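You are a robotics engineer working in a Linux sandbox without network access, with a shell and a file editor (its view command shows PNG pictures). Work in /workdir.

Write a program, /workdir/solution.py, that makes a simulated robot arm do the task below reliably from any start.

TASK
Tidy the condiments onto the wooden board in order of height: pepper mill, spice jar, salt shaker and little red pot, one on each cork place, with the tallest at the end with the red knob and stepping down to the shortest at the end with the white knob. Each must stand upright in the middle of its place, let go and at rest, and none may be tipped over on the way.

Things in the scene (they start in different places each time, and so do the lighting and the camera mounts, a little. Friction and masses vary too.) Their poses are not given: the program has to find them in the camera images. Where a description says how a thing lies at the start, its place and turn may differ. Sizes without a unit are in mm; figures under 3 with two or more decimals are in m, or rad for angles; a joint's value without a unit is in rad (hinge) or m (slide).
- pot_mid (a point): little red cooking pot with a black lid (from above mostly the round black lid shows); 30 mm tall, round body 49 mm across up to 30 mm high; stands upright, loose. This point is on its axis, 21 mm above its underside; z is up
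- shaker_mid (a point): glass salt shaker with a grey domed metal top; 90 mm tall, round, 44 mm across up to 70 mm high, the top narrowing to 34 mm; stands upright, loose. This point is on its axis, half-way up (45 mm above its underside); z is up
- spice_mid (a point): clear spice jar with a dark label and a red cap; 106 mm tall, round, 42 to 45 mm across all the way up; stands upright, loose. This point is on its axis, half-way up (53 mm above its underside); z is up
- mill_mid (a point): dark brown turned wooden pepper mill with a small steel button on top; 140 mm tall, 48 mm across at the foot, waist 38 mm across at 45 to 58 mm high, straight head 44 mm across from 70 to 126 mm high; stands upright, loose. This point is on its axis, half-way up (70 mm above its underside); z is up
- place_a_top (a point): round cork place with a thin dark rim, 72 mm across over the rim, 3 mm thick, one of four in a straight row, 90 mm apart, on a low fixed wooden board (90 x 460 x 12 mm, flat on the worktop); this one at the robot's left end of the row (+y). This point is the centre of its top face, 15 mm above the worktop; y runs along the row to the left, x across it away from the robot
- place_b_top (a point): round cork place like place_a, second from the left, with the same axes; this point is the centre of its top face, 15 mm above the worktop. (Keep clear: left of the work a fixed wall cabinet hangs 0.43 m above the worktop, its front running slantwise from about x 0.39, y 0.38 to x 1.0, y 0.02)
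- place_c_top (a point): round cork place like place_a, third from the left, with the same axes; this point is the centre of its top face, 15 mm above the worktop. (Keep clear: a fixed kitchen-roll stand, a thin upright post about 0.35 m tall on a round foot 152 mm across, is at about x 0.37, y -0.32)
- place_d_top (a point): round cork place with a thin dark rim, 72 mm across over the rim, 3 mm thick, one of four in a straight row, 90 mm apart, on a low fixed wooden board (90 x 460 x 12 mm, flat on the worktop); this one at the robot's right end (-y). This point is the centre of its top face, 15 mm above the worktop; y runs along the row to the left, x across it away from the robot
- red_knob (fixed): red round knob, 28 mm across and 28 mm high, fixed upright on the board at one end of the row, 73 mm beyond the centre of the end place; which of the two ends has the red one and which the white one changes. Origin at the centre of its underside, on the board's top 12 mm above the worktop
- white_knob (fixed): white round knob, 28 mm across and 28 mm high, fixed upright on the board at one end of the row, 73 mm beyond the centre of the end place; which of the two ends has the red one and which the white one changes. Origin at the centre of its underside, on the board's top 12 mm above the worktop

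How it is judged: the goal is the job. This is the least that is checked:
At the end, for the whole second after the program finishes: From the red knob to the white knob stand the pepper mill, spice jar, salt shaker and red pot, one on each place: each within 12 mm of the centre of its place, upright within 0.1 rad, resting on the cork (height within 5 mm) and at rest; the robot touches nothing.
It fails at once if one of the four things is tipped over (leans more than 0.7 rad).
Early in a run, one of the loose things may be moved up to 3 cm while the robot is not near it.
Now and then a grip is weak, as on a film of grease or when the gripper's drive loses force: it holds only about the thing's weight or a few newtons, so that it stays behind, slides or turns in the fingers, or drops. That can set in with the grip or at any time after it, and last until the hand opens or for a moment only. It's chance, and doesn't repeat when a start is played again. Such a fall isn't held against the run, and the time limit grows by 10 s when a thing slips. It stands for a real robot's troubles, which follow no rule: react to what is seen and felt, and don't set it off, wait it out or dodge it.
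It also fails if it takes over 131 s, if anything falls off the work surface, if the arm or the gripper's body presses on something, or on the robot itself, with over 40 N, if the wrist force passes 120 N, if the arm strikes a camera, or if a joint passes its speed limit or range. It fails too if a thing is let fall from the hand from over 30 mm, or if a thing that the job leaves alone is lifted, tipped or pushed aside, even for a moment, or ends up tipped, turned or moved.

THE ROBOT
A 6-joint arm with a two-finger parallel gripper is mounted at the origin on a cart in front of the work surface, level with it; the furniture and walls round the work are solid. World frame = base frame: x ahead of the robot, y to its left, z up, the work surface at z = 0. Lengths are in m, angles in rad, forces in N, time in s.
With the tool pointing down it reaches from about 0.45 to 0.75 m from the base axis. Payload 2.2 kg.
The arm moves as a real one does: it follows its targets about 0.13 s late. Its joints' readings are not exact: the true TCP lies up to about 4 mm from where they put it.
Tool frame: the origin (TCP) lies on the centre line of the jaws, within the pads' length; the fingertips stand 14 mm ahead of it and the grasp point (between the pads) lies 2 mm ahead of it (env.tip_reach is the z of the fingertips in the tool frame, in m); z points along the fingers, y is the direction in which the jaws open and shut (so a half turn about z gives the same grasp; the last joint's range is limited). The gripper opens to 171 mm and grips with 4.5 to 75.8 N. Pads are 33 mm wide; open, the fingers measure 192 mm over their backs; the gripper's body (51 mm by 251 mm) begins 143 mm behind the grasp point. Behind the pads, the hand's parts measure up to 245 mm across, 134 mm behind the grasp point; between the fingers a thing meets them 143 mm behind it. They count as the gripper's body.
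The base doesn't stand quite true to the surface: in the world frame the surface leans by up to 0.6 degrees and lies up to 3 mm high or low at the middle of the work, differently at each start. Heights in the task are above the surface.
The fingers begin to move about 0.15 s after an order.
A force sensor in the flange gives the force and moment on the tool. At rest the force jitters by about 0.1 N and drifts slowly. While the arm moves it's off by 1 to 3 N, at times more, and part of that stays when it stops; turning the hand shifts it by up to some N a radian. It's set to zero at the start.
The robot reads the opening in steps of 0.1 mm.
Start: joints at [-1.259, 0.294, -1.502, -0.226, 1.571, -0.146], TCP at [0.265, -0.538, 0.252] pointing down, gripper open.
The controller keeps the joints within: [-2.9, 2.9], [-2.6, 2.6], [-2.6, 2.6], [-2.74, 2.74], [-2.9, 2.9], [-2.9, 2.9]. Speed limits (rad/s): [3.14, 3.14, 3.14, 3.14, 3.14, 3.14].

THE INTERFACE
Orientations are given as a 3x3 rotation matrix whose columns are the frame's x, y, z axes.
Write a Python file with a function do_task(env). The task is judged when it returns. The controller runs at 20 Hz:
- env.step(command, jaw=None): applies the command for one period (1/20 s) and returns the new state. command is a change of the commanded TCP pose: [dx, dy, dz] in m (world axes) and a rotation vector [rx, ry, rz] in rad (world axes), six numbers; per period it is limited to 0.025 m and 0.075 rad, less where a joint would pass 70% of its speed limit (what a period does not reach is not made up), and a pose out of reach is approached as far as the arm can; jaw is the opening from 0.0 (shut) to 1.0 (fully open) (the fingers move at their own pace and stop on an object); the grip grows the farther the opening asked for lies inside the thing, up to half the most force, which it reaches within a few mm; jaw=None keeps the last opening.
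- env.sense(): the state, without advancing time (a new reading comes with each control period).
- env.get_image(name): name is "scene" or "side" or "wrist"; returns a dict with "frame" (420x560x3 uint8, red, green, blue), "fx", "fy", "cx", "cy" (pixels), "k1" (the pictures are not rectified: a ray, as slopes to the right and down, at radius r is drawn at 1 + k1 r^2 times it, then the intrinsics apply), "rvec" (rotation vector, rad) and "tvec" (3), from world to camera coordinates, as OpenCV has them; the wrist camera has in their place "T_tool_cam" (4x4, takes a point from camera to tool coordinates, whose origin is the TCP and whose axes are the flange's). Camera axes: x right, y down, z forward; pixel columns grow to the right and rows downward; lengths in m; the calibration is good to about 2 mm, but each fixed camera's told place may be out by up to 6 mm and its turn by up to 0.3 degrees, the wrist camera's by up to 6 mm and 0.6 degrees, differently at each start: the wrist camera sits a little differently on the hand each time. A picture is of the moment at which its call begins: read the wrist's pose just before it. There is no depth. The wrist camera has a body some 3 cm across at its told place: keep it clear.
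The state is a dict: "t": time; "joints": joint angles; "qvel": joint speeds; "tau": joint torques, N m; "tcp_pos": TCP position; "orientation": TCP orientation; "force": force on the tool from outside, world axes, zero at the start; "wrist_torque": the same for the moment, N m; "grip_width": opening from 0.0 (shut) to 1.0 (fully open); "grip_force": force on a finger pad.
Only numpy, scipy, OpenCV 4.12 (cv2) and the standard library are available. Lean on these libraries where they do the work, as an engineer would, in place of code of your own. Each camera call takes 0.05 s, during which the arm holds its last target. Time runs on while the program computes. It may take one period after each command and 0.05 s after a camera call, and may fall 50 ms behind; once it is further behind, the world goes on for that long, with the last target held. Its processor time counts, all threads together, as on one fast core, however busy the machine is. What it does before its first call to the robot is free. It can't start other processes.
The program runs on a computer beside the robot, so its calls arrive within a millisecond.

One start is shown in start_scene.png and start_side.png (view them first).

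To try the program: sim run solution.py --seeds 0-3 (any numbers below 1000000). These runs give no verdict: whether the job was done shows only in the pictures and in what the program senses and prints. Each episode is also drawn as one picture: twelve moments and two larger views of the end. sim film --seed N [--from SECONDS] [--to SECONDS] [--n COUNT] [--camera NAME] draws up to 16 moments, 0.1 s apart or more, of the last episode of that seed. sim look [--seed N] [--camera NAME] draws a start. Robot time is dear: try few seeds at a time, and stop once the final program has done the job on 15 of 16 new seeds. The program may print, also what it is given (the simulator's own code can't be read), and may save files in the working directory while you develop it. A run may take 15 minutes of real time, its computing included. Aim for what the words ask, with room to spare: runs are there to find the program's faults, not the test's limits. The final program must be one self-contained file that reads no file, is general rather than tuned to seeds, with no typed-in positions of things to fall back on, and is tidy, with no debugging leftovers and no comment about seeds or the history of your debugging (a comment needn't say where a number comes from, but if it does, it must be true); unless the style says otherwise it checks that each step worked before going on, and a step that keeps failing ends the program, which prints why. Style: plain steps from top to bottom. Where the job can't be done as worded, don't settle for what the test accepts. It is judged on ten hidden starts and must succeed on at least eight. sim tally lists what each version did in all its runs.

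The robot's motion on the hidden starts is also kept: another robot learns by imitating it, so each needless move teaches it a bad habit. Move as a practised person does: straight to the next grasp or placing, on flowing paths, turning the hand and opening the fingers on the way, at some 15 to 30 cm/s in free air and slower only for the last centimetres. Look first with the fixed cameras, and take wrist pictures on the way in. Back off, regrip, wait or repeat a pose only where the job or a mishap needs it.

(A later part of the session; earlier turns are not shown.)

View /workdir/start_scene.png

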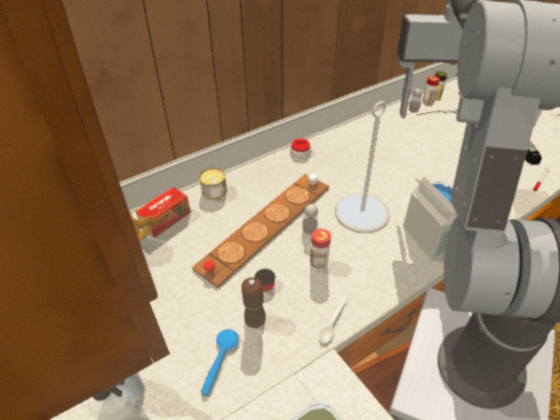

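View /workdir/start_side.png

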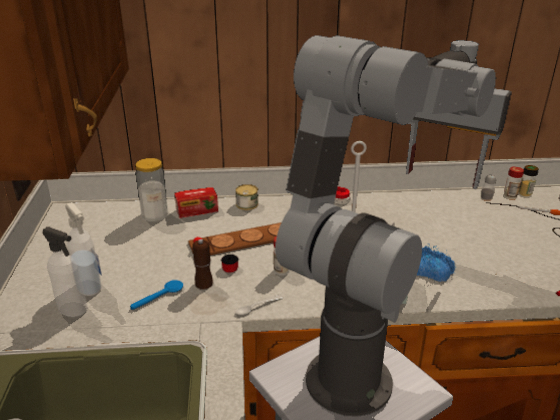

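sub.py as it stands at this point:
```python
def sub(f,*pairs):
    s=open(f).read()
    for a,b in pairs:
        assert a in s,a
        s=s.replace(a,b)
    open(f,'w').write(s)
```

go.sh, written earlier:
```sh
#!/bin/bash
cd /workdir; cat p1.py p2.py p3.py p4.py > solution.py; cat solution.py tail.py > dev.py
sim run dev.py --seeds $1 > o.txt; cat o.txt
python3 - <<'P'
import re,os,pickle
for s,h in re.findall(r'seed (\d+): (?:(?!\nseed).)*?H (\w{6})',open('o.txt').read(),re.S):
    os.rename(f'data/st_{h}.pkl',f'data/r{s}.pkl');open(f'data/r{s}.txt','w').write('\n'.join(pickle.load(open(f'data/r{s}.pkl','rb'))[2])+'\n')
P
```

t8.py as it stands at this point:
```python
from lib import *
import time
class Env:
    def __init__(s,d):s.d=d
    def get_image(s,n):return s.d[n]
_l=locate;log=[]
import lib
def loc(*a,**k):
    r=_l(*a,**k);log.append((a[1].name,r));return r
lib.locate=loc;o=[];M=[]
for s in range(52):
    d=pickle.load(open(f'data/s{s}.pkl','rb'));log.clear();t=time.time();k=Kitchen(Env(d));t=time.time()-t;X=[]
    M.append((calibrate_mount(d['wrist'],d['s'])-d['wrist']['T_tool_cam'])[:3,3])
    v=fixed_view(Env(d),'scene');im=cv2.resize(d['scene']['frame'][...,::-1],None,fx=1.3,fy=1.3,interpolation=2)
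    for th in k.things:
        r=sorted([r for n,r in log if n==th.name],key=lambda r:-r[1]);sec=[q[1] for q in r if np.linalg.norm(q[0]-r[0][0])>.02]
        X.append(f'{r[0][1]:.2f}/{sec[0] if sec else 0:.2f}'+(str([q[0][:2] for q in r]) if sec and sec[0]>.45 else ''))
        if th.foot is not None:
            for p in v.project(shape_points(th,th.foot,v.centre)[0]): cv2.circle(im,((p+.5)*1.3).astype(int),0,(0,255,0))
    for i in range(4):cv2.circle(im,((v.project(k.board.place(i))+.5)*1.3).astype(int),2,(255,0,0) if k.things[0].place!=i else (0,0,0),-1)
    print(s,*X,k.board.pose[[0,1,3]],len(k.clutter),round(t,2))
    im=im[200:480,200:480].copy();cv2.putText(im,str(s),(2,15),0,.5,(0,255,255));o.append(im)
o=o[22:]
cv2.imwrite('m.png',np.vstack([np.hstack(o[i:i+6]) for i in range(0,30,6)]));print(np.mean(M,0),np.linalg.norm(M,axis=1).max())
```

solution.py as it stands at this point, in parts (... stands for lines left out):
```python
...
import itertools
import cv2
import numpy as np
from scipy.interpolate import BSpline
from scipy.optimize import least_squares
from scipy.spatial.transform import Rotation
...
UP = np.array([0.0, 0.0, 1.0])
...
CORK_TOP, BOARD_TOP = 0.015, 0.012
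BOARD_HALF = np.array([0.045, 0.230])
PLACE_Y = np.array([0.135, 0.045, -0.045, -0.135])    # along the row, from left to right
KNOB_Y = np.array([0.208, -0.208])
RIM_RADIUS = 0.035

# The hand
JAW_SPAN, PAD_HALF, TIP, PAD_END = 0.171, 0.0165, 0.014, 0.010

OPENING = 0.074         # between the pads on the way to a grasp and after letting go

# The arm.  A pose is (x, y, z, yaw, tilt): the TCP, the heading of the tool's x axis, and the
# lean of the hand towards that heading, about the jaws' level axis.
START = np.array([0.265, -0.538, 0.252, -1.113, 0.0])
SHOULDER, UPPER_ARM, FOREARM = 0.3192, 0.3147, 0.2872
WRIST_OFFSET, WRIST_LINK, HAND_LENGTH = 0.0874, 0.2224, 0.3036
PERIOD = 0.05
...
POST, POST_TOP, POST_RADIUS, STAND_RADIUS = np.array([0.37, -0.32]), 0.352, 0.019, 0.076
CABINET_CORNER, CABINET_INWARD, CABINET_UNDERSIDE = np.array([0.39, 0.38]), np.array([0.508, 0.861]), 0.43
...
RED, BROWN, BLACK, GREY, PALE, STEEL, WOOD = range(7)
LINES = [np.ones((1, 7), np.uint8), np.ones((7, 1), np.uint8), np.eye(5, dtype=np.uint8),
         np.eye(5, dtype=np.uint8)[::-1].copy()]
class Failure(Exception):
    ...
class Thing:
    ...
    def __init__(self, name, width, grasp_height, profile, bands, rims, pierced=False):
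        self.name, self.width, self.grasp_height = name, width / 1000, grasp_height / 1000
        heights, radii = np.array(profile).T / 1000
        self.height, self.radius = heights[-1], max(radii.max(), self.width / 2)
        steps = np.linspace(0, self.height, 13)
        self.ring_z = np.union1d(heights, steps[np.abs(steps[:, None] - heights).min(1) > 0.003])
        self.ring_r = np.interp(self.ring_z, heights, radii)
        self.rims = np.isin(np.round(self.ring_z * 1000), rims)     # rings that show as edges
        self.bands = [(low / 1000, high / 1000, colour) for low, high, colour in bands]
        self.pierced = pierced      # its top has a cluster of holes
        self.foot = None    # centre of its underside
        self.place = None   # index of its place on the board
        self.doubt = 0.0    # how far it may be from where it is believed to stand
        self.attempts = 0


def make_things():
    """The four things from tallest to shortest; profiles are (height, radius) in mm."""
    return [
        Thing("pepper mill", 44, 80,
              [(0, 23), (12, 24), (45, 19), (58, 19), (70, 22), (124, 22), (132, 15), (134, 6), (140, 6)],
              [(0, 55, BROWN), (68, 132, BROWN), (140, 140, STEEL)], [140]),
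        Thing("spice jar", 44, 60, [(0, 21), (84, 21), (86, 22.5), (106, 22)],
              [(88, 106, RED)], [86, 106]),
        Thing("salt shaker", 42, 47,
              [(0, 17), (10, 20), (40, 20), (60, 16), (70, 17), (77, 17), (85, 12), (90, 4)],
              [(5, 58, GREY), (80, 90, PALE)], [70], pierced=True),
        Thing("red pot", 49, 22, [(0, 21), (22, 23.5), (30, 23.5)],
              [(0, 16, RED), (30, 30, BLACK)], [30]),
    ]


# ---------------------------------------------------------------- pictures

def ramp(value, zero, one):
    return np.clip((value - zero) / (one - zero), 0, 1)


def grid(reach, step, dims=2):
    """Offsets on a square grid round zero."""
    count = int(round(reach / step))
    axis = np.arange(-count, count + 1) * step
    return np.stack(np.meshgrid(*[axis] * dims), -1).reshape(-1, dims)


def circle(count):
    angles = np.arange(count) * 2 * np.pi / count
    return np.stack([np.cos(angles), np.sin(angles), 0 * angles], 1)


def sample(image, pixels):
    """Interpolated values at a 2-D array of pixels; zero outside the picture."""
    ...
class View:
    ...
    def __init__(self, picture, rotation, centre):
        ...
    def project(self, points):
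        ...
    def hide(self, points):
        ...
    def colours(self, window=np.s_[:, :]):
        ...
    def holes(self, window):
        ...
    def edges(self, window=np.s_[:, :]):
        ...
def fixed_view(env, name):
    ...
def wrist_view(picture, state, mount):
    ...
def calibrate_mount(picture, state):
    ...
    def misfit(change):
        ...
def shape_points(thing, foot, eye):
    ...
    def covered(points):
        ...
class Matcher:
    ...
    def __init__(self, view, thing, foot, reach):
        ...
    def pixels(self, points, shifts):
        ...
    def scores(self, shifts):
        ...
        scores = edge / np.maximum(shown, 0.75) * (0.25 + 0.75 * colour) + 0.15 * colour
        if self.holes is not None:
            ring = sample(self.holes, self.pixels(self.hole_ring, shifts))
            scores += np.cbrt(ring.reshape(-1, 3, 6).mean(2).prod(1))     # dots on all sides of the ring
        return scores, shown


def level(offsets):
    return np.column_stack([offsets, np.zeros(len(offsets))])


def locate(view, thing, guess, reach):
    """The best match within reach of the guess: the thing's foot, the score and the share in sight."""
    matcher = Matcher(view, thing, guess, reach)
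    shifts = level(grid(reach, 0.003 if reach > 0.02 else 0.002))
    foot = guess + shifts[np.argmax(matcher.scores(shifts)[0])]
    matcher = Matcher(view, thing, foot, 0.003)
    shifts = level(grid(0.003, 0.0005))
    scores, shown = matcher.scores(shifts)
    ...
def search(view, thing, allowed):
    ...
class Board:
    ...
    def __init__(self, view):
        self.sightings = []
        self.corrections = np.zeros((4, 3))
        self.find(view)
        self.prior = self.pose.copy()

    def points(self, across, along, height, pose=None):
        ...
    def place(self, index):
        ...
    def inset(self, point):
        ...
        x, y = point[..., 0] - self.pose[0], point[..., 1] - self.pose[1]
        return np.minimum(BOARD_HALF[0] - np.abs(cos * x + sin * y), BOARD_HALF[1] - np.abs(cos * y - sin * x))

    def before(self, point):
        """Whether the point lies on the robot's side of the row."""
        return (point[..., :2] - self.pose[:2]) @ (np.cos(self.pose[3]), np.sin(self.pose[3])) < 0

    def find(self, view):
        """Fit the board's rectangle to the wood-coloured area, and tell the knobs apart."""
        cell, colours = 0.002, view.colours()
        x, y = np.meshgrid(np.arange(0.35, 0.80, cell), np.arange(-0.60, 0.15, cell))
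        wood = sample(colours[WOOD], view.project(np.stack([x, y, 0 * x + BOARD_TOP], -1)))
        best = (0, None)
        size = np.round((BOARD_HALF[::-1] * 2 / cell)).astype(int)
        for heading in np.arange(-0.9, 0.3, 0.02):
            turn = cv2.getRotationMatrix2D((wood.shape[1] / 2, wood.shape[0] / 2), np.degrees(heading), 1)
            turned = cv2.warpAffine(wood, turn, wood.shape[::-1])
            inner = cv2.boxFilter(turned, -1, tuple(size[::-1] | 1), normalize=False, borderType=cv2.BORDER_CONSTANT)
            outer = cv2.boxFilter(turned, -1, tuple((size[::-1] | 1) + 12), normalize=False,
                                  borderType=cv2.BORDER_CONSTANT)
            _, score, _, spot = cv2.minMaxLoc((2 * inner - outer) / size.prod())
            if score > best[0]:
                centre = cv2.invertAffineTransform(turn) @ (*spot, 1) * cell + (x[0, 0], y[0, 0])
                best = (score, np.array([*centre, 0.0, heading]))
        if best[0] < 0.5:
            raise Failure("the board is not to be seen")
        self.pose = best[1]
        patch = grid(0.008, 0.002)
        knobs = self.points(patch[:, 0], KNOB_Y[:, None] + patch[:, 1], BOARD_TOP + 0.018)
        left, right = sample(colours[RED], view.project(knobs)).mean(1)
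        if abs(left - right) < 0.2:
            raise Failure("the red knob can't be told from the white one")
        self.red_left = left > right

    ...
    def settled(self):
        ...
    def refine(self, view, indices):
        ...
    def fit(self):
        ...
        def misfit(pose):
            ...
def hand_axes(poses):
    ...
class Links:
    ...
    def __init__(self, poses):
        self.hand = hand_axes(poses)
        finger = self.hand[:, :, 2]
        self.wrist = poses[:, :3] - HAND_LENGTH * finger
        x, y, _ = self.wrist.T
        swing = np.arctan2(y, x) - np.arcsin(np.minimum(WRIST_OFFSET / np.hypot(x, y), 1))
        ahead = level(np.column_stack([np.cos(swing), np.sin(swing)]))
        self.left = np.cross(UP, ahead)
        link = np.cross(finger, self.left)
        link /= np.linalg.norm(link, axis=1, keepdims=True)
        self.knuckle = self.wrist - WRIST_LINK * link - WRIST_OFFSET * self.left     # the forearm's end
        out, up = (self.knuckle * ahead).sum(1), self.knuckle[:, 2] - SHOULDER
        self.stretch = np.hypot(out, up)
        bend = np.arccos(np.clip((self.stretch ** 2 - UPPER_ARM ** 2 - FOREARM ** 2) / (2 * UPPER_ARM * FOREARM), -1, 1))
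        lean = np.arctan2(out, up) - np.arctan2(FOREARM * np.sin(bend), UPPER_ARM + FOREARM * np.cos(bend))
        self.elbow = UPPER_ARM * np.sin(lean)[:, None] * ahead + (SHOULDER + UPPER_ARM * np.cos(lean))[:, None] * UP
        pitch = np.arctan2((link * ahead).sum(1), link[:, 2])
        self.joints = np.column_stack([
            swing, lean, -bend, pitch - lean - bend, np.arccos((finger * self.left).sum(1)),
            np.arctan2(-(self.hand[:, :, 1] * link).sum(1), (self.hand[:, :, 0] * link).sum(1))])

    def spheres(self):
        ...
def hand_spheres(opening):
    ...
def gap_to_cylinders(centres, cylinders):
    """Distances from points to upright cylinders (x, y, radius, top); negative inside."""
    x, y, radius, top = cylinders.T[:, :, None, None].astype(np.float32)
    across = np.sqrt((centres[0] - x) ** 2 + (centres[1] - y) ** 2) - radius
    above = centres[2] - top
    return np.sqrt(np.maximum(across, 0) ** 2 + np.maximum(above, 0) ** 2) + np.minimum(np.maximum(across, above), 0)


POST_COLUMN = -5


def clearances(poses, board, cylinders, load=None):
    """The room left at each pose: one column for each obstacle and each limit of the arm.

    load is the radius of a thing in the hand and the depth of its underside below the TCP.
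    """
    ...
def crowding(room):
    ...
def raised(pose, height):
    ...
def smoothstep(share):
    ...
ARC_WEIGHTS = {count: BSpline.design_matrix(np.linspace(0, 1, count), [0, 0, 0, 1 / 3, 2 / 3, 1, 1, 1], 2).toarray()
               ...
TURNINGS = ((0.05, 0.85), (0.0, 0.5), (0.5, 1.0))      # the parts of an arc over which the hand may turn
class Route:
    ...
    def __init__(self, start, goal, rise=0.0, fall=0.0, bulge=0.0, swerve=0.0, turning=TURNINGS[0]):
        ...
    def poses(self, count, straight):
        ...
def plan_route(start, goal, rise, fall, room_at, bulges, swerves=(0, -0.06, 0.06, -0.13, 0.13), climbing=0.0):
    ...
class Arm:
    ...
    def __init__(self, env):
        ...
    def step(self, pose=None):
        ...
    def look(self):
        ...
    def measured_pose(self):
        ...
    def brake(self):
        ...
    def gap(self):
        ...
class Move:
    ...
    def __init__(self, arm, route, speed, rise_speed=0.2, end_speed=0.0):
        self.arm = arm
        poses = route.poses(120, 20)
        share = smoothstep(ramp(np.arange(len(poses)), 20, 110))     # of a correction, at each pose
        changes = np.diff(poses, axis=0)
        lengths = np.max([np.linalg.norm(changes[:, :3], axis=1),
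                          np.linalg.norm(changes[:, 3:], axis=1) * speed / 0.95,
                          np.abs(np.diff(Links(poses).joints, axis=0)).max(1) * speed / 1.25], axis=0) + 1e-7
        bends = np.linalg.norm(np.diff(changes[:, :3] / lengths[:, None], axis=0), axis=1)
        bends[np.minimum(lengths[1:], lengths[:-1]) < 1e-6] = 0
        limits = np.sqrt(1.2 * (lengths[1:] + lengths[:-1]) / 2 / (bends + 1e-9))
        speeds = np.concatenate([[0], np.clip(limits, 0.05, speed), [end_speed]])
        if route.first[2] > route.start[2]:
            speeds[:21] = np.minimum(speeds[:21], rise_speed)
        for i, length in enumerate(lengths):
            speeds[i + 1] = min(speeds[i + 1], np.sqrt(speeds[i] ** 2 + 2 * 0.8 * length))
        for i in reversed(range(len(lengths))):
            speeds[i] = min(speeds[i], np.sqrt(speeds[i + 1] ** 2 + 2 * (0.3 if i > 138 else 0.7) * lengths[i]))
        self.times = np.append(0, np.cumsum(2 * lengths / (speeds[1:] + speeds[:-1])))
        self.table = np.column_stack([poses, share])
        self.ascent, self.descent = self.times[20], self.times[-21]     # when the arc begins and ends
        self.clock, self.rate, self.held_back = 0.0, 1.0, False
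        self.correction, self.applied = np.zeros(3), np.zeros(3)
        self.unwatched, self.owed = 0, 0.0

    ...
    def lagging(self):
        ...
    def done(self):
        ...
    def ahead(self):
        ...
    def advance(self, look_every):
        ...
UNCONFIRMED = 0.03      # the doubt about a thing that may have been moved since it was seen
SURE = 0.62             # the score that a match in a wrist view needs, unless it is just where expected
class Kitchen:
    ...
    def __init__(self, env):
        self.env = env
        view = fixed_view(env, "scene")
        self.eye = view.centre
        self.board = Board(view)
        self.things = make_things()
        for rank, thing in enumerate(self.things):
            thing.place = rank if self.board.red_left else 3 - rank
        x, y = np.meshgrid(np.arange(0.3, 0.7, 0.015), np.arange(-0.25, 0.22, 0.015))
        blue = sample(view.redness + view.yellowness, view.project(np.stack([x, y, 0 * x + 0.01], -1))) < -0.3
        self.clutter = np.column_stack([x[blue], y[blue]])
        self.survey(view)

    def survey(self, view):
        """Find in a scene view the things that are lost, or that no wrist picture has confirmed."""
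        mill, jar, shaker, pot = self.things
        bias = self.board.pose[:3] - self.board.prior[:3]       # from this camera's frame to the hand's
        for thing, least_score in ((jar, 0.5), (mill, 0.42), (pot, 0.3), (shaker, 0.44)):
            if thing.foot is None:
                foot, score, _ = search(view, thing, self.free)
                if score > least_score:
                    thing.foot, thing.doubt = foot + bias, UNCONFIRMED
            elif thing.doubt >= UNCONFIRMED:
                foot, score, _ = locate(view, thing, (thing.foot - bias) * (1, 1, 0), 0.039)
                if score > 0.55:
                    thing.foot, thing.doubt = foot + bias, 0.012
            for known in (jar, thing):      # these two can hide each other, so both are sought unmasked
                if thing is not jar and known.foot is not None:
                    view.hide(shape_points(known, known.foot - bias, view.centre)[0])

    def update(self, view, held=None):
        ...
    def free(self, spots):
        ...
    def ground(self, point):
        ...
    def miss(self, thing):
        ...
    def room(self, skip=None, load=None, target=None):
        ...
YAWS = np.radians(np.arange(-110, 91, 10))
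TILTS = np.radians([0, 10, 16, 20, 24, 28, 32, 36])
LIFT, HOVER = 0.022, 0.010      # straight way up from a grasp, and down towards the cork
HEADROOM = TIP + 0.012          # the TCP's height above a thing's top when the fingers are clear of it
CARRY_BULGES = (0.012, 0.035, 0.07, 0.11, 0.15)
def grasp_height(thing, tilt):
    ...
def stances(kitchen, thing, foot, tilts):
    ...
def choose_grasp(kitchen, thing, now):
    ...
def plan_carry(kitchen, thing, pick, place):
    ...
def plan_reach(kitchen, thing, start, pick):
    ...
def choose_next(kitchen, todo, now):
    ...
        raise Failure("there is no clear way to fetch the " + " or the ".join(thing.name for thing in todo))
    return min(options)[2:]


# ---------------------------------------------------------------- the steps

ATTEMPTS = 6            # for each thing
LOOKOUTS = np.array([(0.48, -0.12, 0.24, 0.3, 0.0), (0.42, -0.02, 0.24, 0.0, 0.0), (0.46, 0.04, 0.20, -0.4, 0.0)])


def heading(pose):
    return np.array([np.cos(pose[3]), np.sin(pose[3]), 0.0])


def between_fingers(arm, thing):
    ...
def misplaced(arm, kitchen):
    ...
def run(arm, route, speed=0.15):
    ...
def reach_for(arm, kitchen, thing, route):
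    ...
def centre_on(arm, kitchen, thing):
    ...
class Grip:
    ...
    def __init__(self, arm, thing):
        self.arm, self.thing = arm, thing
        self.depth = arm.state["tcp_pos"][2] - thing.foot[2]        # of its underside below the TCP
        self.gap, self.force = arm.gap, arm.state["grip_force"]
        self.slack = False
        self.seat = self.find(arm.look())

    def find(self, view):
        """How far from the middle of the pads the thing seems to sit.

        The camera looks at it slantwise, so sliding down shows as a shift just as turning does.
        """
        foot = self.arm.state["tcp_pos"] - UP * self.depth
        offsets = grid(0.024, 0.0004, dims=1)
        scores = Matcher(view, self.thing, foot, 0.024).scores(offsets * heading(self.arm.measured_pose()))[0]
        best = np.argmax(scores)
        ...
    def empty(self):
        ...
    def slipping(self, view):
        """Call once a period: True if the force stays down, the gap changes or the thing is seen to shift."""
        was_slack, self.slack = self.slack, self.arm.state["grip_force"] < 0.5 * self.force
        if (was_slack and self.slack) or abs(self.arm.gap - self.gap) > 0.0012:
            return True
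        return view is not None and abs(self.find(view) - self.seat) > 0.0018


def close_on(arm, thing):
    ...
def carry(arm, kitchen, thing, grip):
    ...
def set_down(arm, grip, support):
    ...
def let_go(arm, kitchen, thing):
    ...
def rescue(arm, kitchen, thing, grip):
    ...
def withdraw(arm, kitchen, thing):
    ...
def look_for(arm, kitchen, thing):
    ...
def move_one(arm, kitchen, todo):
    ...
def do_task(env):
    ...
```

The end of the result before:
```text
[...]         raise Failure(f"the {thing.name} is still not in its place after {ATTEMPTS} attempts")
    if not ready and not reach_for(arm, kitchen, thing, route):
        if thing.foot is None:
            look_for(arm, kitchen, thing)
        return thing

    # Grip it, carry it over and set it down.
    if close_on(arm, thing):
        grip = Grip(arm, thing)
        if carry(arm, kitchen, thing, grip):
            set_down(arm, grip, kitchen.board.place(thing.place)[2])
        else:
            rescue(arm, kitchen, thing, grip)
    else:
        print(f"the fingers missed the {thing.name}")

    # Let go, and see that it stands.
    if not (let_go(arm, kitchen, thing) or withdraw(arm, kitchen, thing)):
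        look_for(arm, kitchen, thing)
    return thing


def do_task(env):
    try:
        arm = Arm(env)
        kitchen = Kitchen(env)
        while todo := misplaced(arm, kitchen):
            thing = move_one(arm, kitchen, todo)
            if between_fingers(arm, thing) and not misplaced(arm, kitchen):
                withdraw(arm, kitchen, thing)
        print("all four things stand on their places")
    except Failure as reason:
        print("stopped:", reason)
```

```bash
cd /workdir; export OMP_NUM_THREADS=1; python3 - <<'E'
from sub import sub
sub('p1.py',
("""        self.pose = best[1]
        patch = grid(0.008, 0.002)
        knobs = self.points(patch[:, 0], KNOB_Y[:, None] + patch[:, 1], BOARD_TOP + 0.018)
        left, right = sample(colours[RED], view.project(knobs)).mean(1)
        if abs(left - right) < 0.2:
            raise Failure("the red knob can't be told from the white one")
        self.red_left = left > right
""",'''        return best[1]

    def red_is_left(self, view):
        """Which end has the red knob; either knob will do if the other is hidden."""
        patch, colours = grid(0.008, 0.002), view.colours()
        knobs = self.points(patch[:, 0], KNOB_Y[:, None] + patch[:, 1], BOARD_TOP + 0.018)
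        left, right = sample((colours[RED] - colours[STEEL]) * view.open, view.project(knobs)).mean(1)
        if abs(left - right) < 0.2:
            raise Failure("the red knob can't be told from the white one")
        return left > right
'''),
("        self.find(view)\n","        self.pose = self.find(view)\n"),
("        self.prior = self.pose.copy()\n","        self.prior = self.pose.copy()       # as the scene camera has it\n"),
('''    def find(self, view):
        """Fit the board's rectangle to the wood-coloured area, and tell the knobs apart."""
        cell, colours = 0.002, view.colours()
''','''    @staticmethod
    def find(view):
        """The pose at which the board's rectangle best fits the wood-coloured area, seen from above."""
        cell = 0.002
'''),("sample(colours[WOOD]","sample(view.colours()[WOOD]"),
("size = np.round((BOARD_HALF[::-1] * 2 / cell)).astype(int)","size = np.round(BOARD_HALF * 2 / cell).astype(int)"),
("""            inner = cv2.boxFilter(turned, -1, tuple(size[::-1] | 1), normalize=False, borderType=cv2.BORDER_CONSTANT)
            outer = cv2.boxFilter(turned, -1, tuple((size[::-1] | 1) + 12), normalize=False,
                                  borderType=cv2.BORDER_CONSTANT)
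""","""            inner, outer = (cv2.boxFilter(turned, -1, tuple((size | 1) + border), normalize=False,
                                          borderType=cv2.BORDER_CONSTANT) for border in (0, 12))
"""),
("""def level(offsets):
    return np.column_stack([offsets, np.zeros(len(offsets))])


""",""),
("def circle(count):\n",'''def level(offsets):
    """Level 3-D vectors from 2-D ones."""
    return np.column_stack([offsets, np.zeros(len(offsets))])


def circle(count):
'''),
("def ramp(value, zero, one):\n",'def ramp(value, zero, one):\n    """0 at and beyond zero, 1 at and beyond one, straight in between."""\n'),
("range(7)\n\n\nLINES","range(7)\n\n# Strokes in four directions, to tell dark lines from dark dots\nLINES"),
("0.014, 0.010\n\nOPENING","0.014, 0.010\nOPENING"),
('''    """The four things from tallest to shortest; profiles are (height, radius) in mm."""
''','''    """The four things from tallest to shortest, in mm: the width between the pads, the height of the grasp,
    the profile as (height, radius), the colour bands as (from, to, colour), and the heights of visible rims."""
'''),
("""        self.pierced = pierced      # its top has a cluster of holes
        self.foot = None    # centre of its underside
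        self.place = None   # index of its place on the board
        self.doubt = 0.0    # how""","""        self.pierced = pierced      # its top has a cluster of holes
        self.foot = None            # centre of its underside
        self.place = None           # index of its place on the board
        self.doubt = 0.0            # how"""))
sub('p2.py',("POST_COLUMN = -5\n","POST_COLUMN = -5        # of the clearances; the cabinet and the arm's own limits follow it\n"),
("""        bend = np.arccos(np.clip((self.stretch ** 2 - UPPER_ARM ** 2 - FOREARM ** 2) / (2 * UPPER_ARM * FOREARM), -1, 1))
""","""        cos_bend = (self.stretch ** 2 - UPPER_ARM ** 2 - FOREARM ** 2) / (2 * UPPER_ARM * FOREARM)
        bend = np.arccos(np.clip(cos_bend, -1, 1))
"""),
("        changes = np.diff(poses, axis=0)\n","        # Turning counts as length too, so that the hand's and the joints' speeds stay moderate.\n        changes = np.diff(poses, axis=0)\n"),
("        bends = np.linalg.norm(","        # Slow down for bends, and speed up and brake gently, most gently on the way down.\n        bends = np.linalg.norm("),
("        self.clock, self.rate, self.held_back = 0.0, 1.0, False\n","        self.clock, self.rate = 0.0, 1.0\n        self.held_back = False      # while set, the move stops short of the straight way down\n"))
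sub('p3.py',("""        for rank, thing in enumerate(self.things):
            thing.place = rank if self.board.red_left else 3 - rank
        x, y""","""        self.survey(view)
        red_is_left = self.board.red_is_left(view)
        for rank, thing in enumerate(self.things):
            thing.place = rank if red_is_left else 3 - rank
        # The blue scoop lies near enough for a fingertip to catch it.
        x, y"""),("y[blue]])\n        self.survey(view)\n","y[blue]])\n"),("        self.env = env\n",""),
("that no wrist picture has confirmed.\"\"\"","that no wrist picture has confirmed; mask them out.\"\"\""),
("""            for known in (jar, thing):      # these two can hide each other, so both are sought unmasked
                if thing is not jar and known.foot is not None:
""","""            # The jar and the mill may overlap either way round, so both are sought before either is masked.
            for known in {jar: [], mill: [jar, mill]}.get(thing, [thing]):
                if known.foot is not None:
"""))
sub('p4.py',("LOOKOUTS = np.array([(0.48, -0.12, 0.24, 0.3, 0.0), (0.42, -0.02, 0.24, 0.0, 0.0), (0.46, 0.04, 0.20, -0.4, 0.0)])","LOOKOUTS = np.array([(0.48, -0.12, 0.24, 0.3, 0.0),     # hand poses whose views cover the working area\n                     (0.42, -0.02, 0.24, 0.0, 0.0),\n                     (0.46, 0.04, 0.20, -0.4, 0.0)])"))
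sub('t8.py',("    print(s,*X,","    vv=fixed_view(Env(d),'scene');[vv.hide(shape_points(t_,t_.foot,vv.centre)[0]) for t_ in k.things if t_.foot is not None];pa=grid(.008,.002);c=vv.colours();kn=sample((c[RED]-c[STEEL])*vv.open,vv.project(k.board.points(pa[:,0],KNOB_Y[:,None]+pa[:,1],.03))).mean(1)\n    print('K',s,*kn.round(2))\n    print(s,*X,"))
E
python3 t8.py | grep ^K | cut -c3- | paste - - - - - -; ./go.sh 103,106,22,42; awk 'length>120' solution.py; python3 -m pyflakes solution.py
```

```text
0 -1.0 0.97	1 -0.99 0.99	2 0.95 -1.0	3 1.0 -1.0	4 -0.98 0.98	5 -1.0 0.95
6 -0.99 0.99	7 -1.0 0.88	8 -1.0 0.99	9 0.99 -1.0	10 -1.0 0.94	11 -1.0 0.99
12 1.0 -0.99	13 -1.0 0.97	14 1.0 -1.0	15 -0.94 0.92	16 1.0 -1.0	17 -0.99 0.99
18 -1.0 0.97	19 -1.0 0.92	20 -1.0 0.99	21 1.0 -0.99	22 -0.93 0.97	23 -1.0 0.98
24 1.0 -1.0	25 -0.85 1.0	26 0.98 -1.0	27 -0.96 0.99	28 -1.0 0.91	29 -0.99 0.98
30 1.0 -1.0	31 -1.0 0.97	32 1.0 -0.98	33 0.98 -1.0	34 0.98 -1.0	35 1.0 -1.0
36 -1.0 0.99	37 -1.0 0.98	38 -0.97 0.99	39 0.99 -1.0	40 -1.0 0.99	41 -0.97 0.98
42 1.0 -0.99	43 -1.0 0.94	44 -0.99 0.99	45 1.0 -1.0	46 0.99 -1.0	47 1.0 -1.0
48 -1.0 0.99	49 0.99 -0.99	50 -1.0 0.99	51 1.0 -1.0		
seed 103: ran (28.6 s, 0.2 s of it while the program computed)
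  peaks (forces smoothed over 0.04 s; joint_speed as a share of its limit): {'wrist_N': 13.38, 'joint_speed': 0.4}
  printed:
    0.00 choose_next red pot>3 [ 0.519   0.033   0.0255 -1.0472  0.4189] room 0.013
    8.45 let_go red pot True miss 0.8 corr [ 1.3966 -2.0205] z -0.0012 n 28
    8.45 choose_next salt shaker>2 [ 0.447   0.108   0.0465 -0.8727  0.    ] room 0.012
    16.05 let_go salt shaker True miss 0.7 corr [ 0.9053 -1.3386] z -0.0012 n 45
    16.05 choose_next spice jar>1 [ 0.488  -0.1105  0.0588 -0.6981  0.    ] room 0.013
    21.15 let_go spice jar True miss 0.6 corr [-0.4768 -1.524 ] z -0.0012 n 64
    21.15 choose_next pepper mill>0 [ 0.4635 -0.2115  0.0788 -0.1745  0.    ] room 0.014
    26.35 let_go pepper mill True miss 0.8 corr [-1.8453 -2.5229] z -0.0012 n 73
    all four things stand on their places
    H d8aba3
seed 106: ran (28.18 s, 0.33 s of it while the program computed)
  peaks (forces smoothed over 0.04 s; joint_speed as a share of its limit): {'wrist_N': 12.28, 'joint_speed': 0.38}
  printed:
    0.00 choose_next pepper mill>3 [ 0.5905  0.062   0.08   -0.8727  0.    ] room 0.014
    8.30 let_go pepper mill True miss 2.1 corr [-0.3998 -0.9636] z 0.0018 n 45
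    8.30 choose_next spice jar>2 [ 0.4905  0.069   0.0618 -0.8727  0.    ] room 0.012
    15.50 let_go spice jar True miss 1.5 corr [-0.5701 -0.7377] z 0.0018 n 66
    15.50 choose_next salt shaker>1 [ 0.442  -0.191   0.0488  0.      0.    ] room 0.012
    21.10 let_go salt shaker True miss 2.7 corr [-2.0274 -3.1113] z 0.0018 n 80
    21.10 choose_next red pot>0 [ 0.4815 -0.087   0.0238  0.3491  0.    ] room 0.014
    26.10 let_go red pot True miss 1.0 corr [-1.9944 -3.8733] z 0.0018 n 87
    all four things stand on their places
    H e5f47e
seed 22: ran (33.94 s, 0.39 s of it while the program computed)
  peaks (forces smoothed over 0.04 s; joint_speed as a share of its limit): {'wrist_N': 15.16, 'joint_speed': 0.45}
  printed:
    0.00 choose_next pepper mill>3 [ 0.593   0.016   0.08   -0.6981  0.1745] room 0.013
    the pepper mill slipped
    7.79 let_go pepper mill True miss 315.5 corr [0. 0.] z -0.0015 n 24
    the pepper mill slipped
    11.69 let_go pepper mill True miss 16.1 corr [-0.3274 -1.0242] z -0.0015 n 56
    14.09 let_go pepper mill True miss 0.6 corr [-0.3274 -1.0242] z -0.0015 n 64
    14.09 choose_next spice jar>2 [ 0.4965 -0.208   0.0585 -0.3491  0.2793] room 0.013
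    19.29 let_go spice jar True miss 2.1 corr [-0.6396 -1.2147] z -0.0015 n 89
    19.29 choose_next salt shaker>1 [ 0.4665 -0.0455  0.0455 -0.3491  0.    ] room 0.013
    25.59 let_go salt shaker True miss 2.8 corr [-0.5019 -1.1073] z -0.0015 n 105
    25.59 choose_next red pot>0 [0.4385 0.081  0.022  0.3491 0.    ] room 0.014
    31.94 let_go red pot True miss 1.0 corr [-0.1083 -2.5116] z -0.0015 n 112
    all four things stand on their places
    H eeeedd
seed 42: ran (28.47 s, 0.62 s of it while the program computed)
  peaks (forces smoothed over 0.04 s; joint_speed as a share of its limit): {'wrist_N': 11.01, 'joint_speed': 0.4}
  printed:
    0.00 choose_next salt shaker>2 [ 0.383  -0.197   0.047   0.3491  0.1745] room 0.016
    6.92 let_go salt shaker True miss 0.6 corr [0. 0.] z 0.0034 n 23
    6.92 choose_next spice jar>1 [ 0.4275 -0.029   0.0633  0.3491  0.    ] room 0.016
    12.88 let_go spice jar True miss 1.5 corr [ 0.8342 -0.7747] z 0.0034 n 46
    12.88 choose_next red pot>3 [0.4235 0.0685 0.0274 0.3491 0.2793] room 0.013
    20.38 let_go red pot True miss 1.3 corr [0.6322 0.0179] z 0.0034 n 54
    20.38 choose_next pepper mill>0 [0.5735 0.029  0.0834 0.6981 0.    ] room 0.012
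    26.23 let_go pepper mill True miss 1.2 corr [ 1.9511 -1.1664] z 0.0034 n 64
    all four things stand on their places
    H fffa01
seed 22 drawn, picture: /workdir/pics/film_79_22.png
seed 42 drawn, picture: /workdir/pics/film_79_42.png
seed 103 drawn, picture: /workdir/pics/film_79_103.png
seed 106 drawn, picture: /workdir/pics/film_79_106.png
4 run
```

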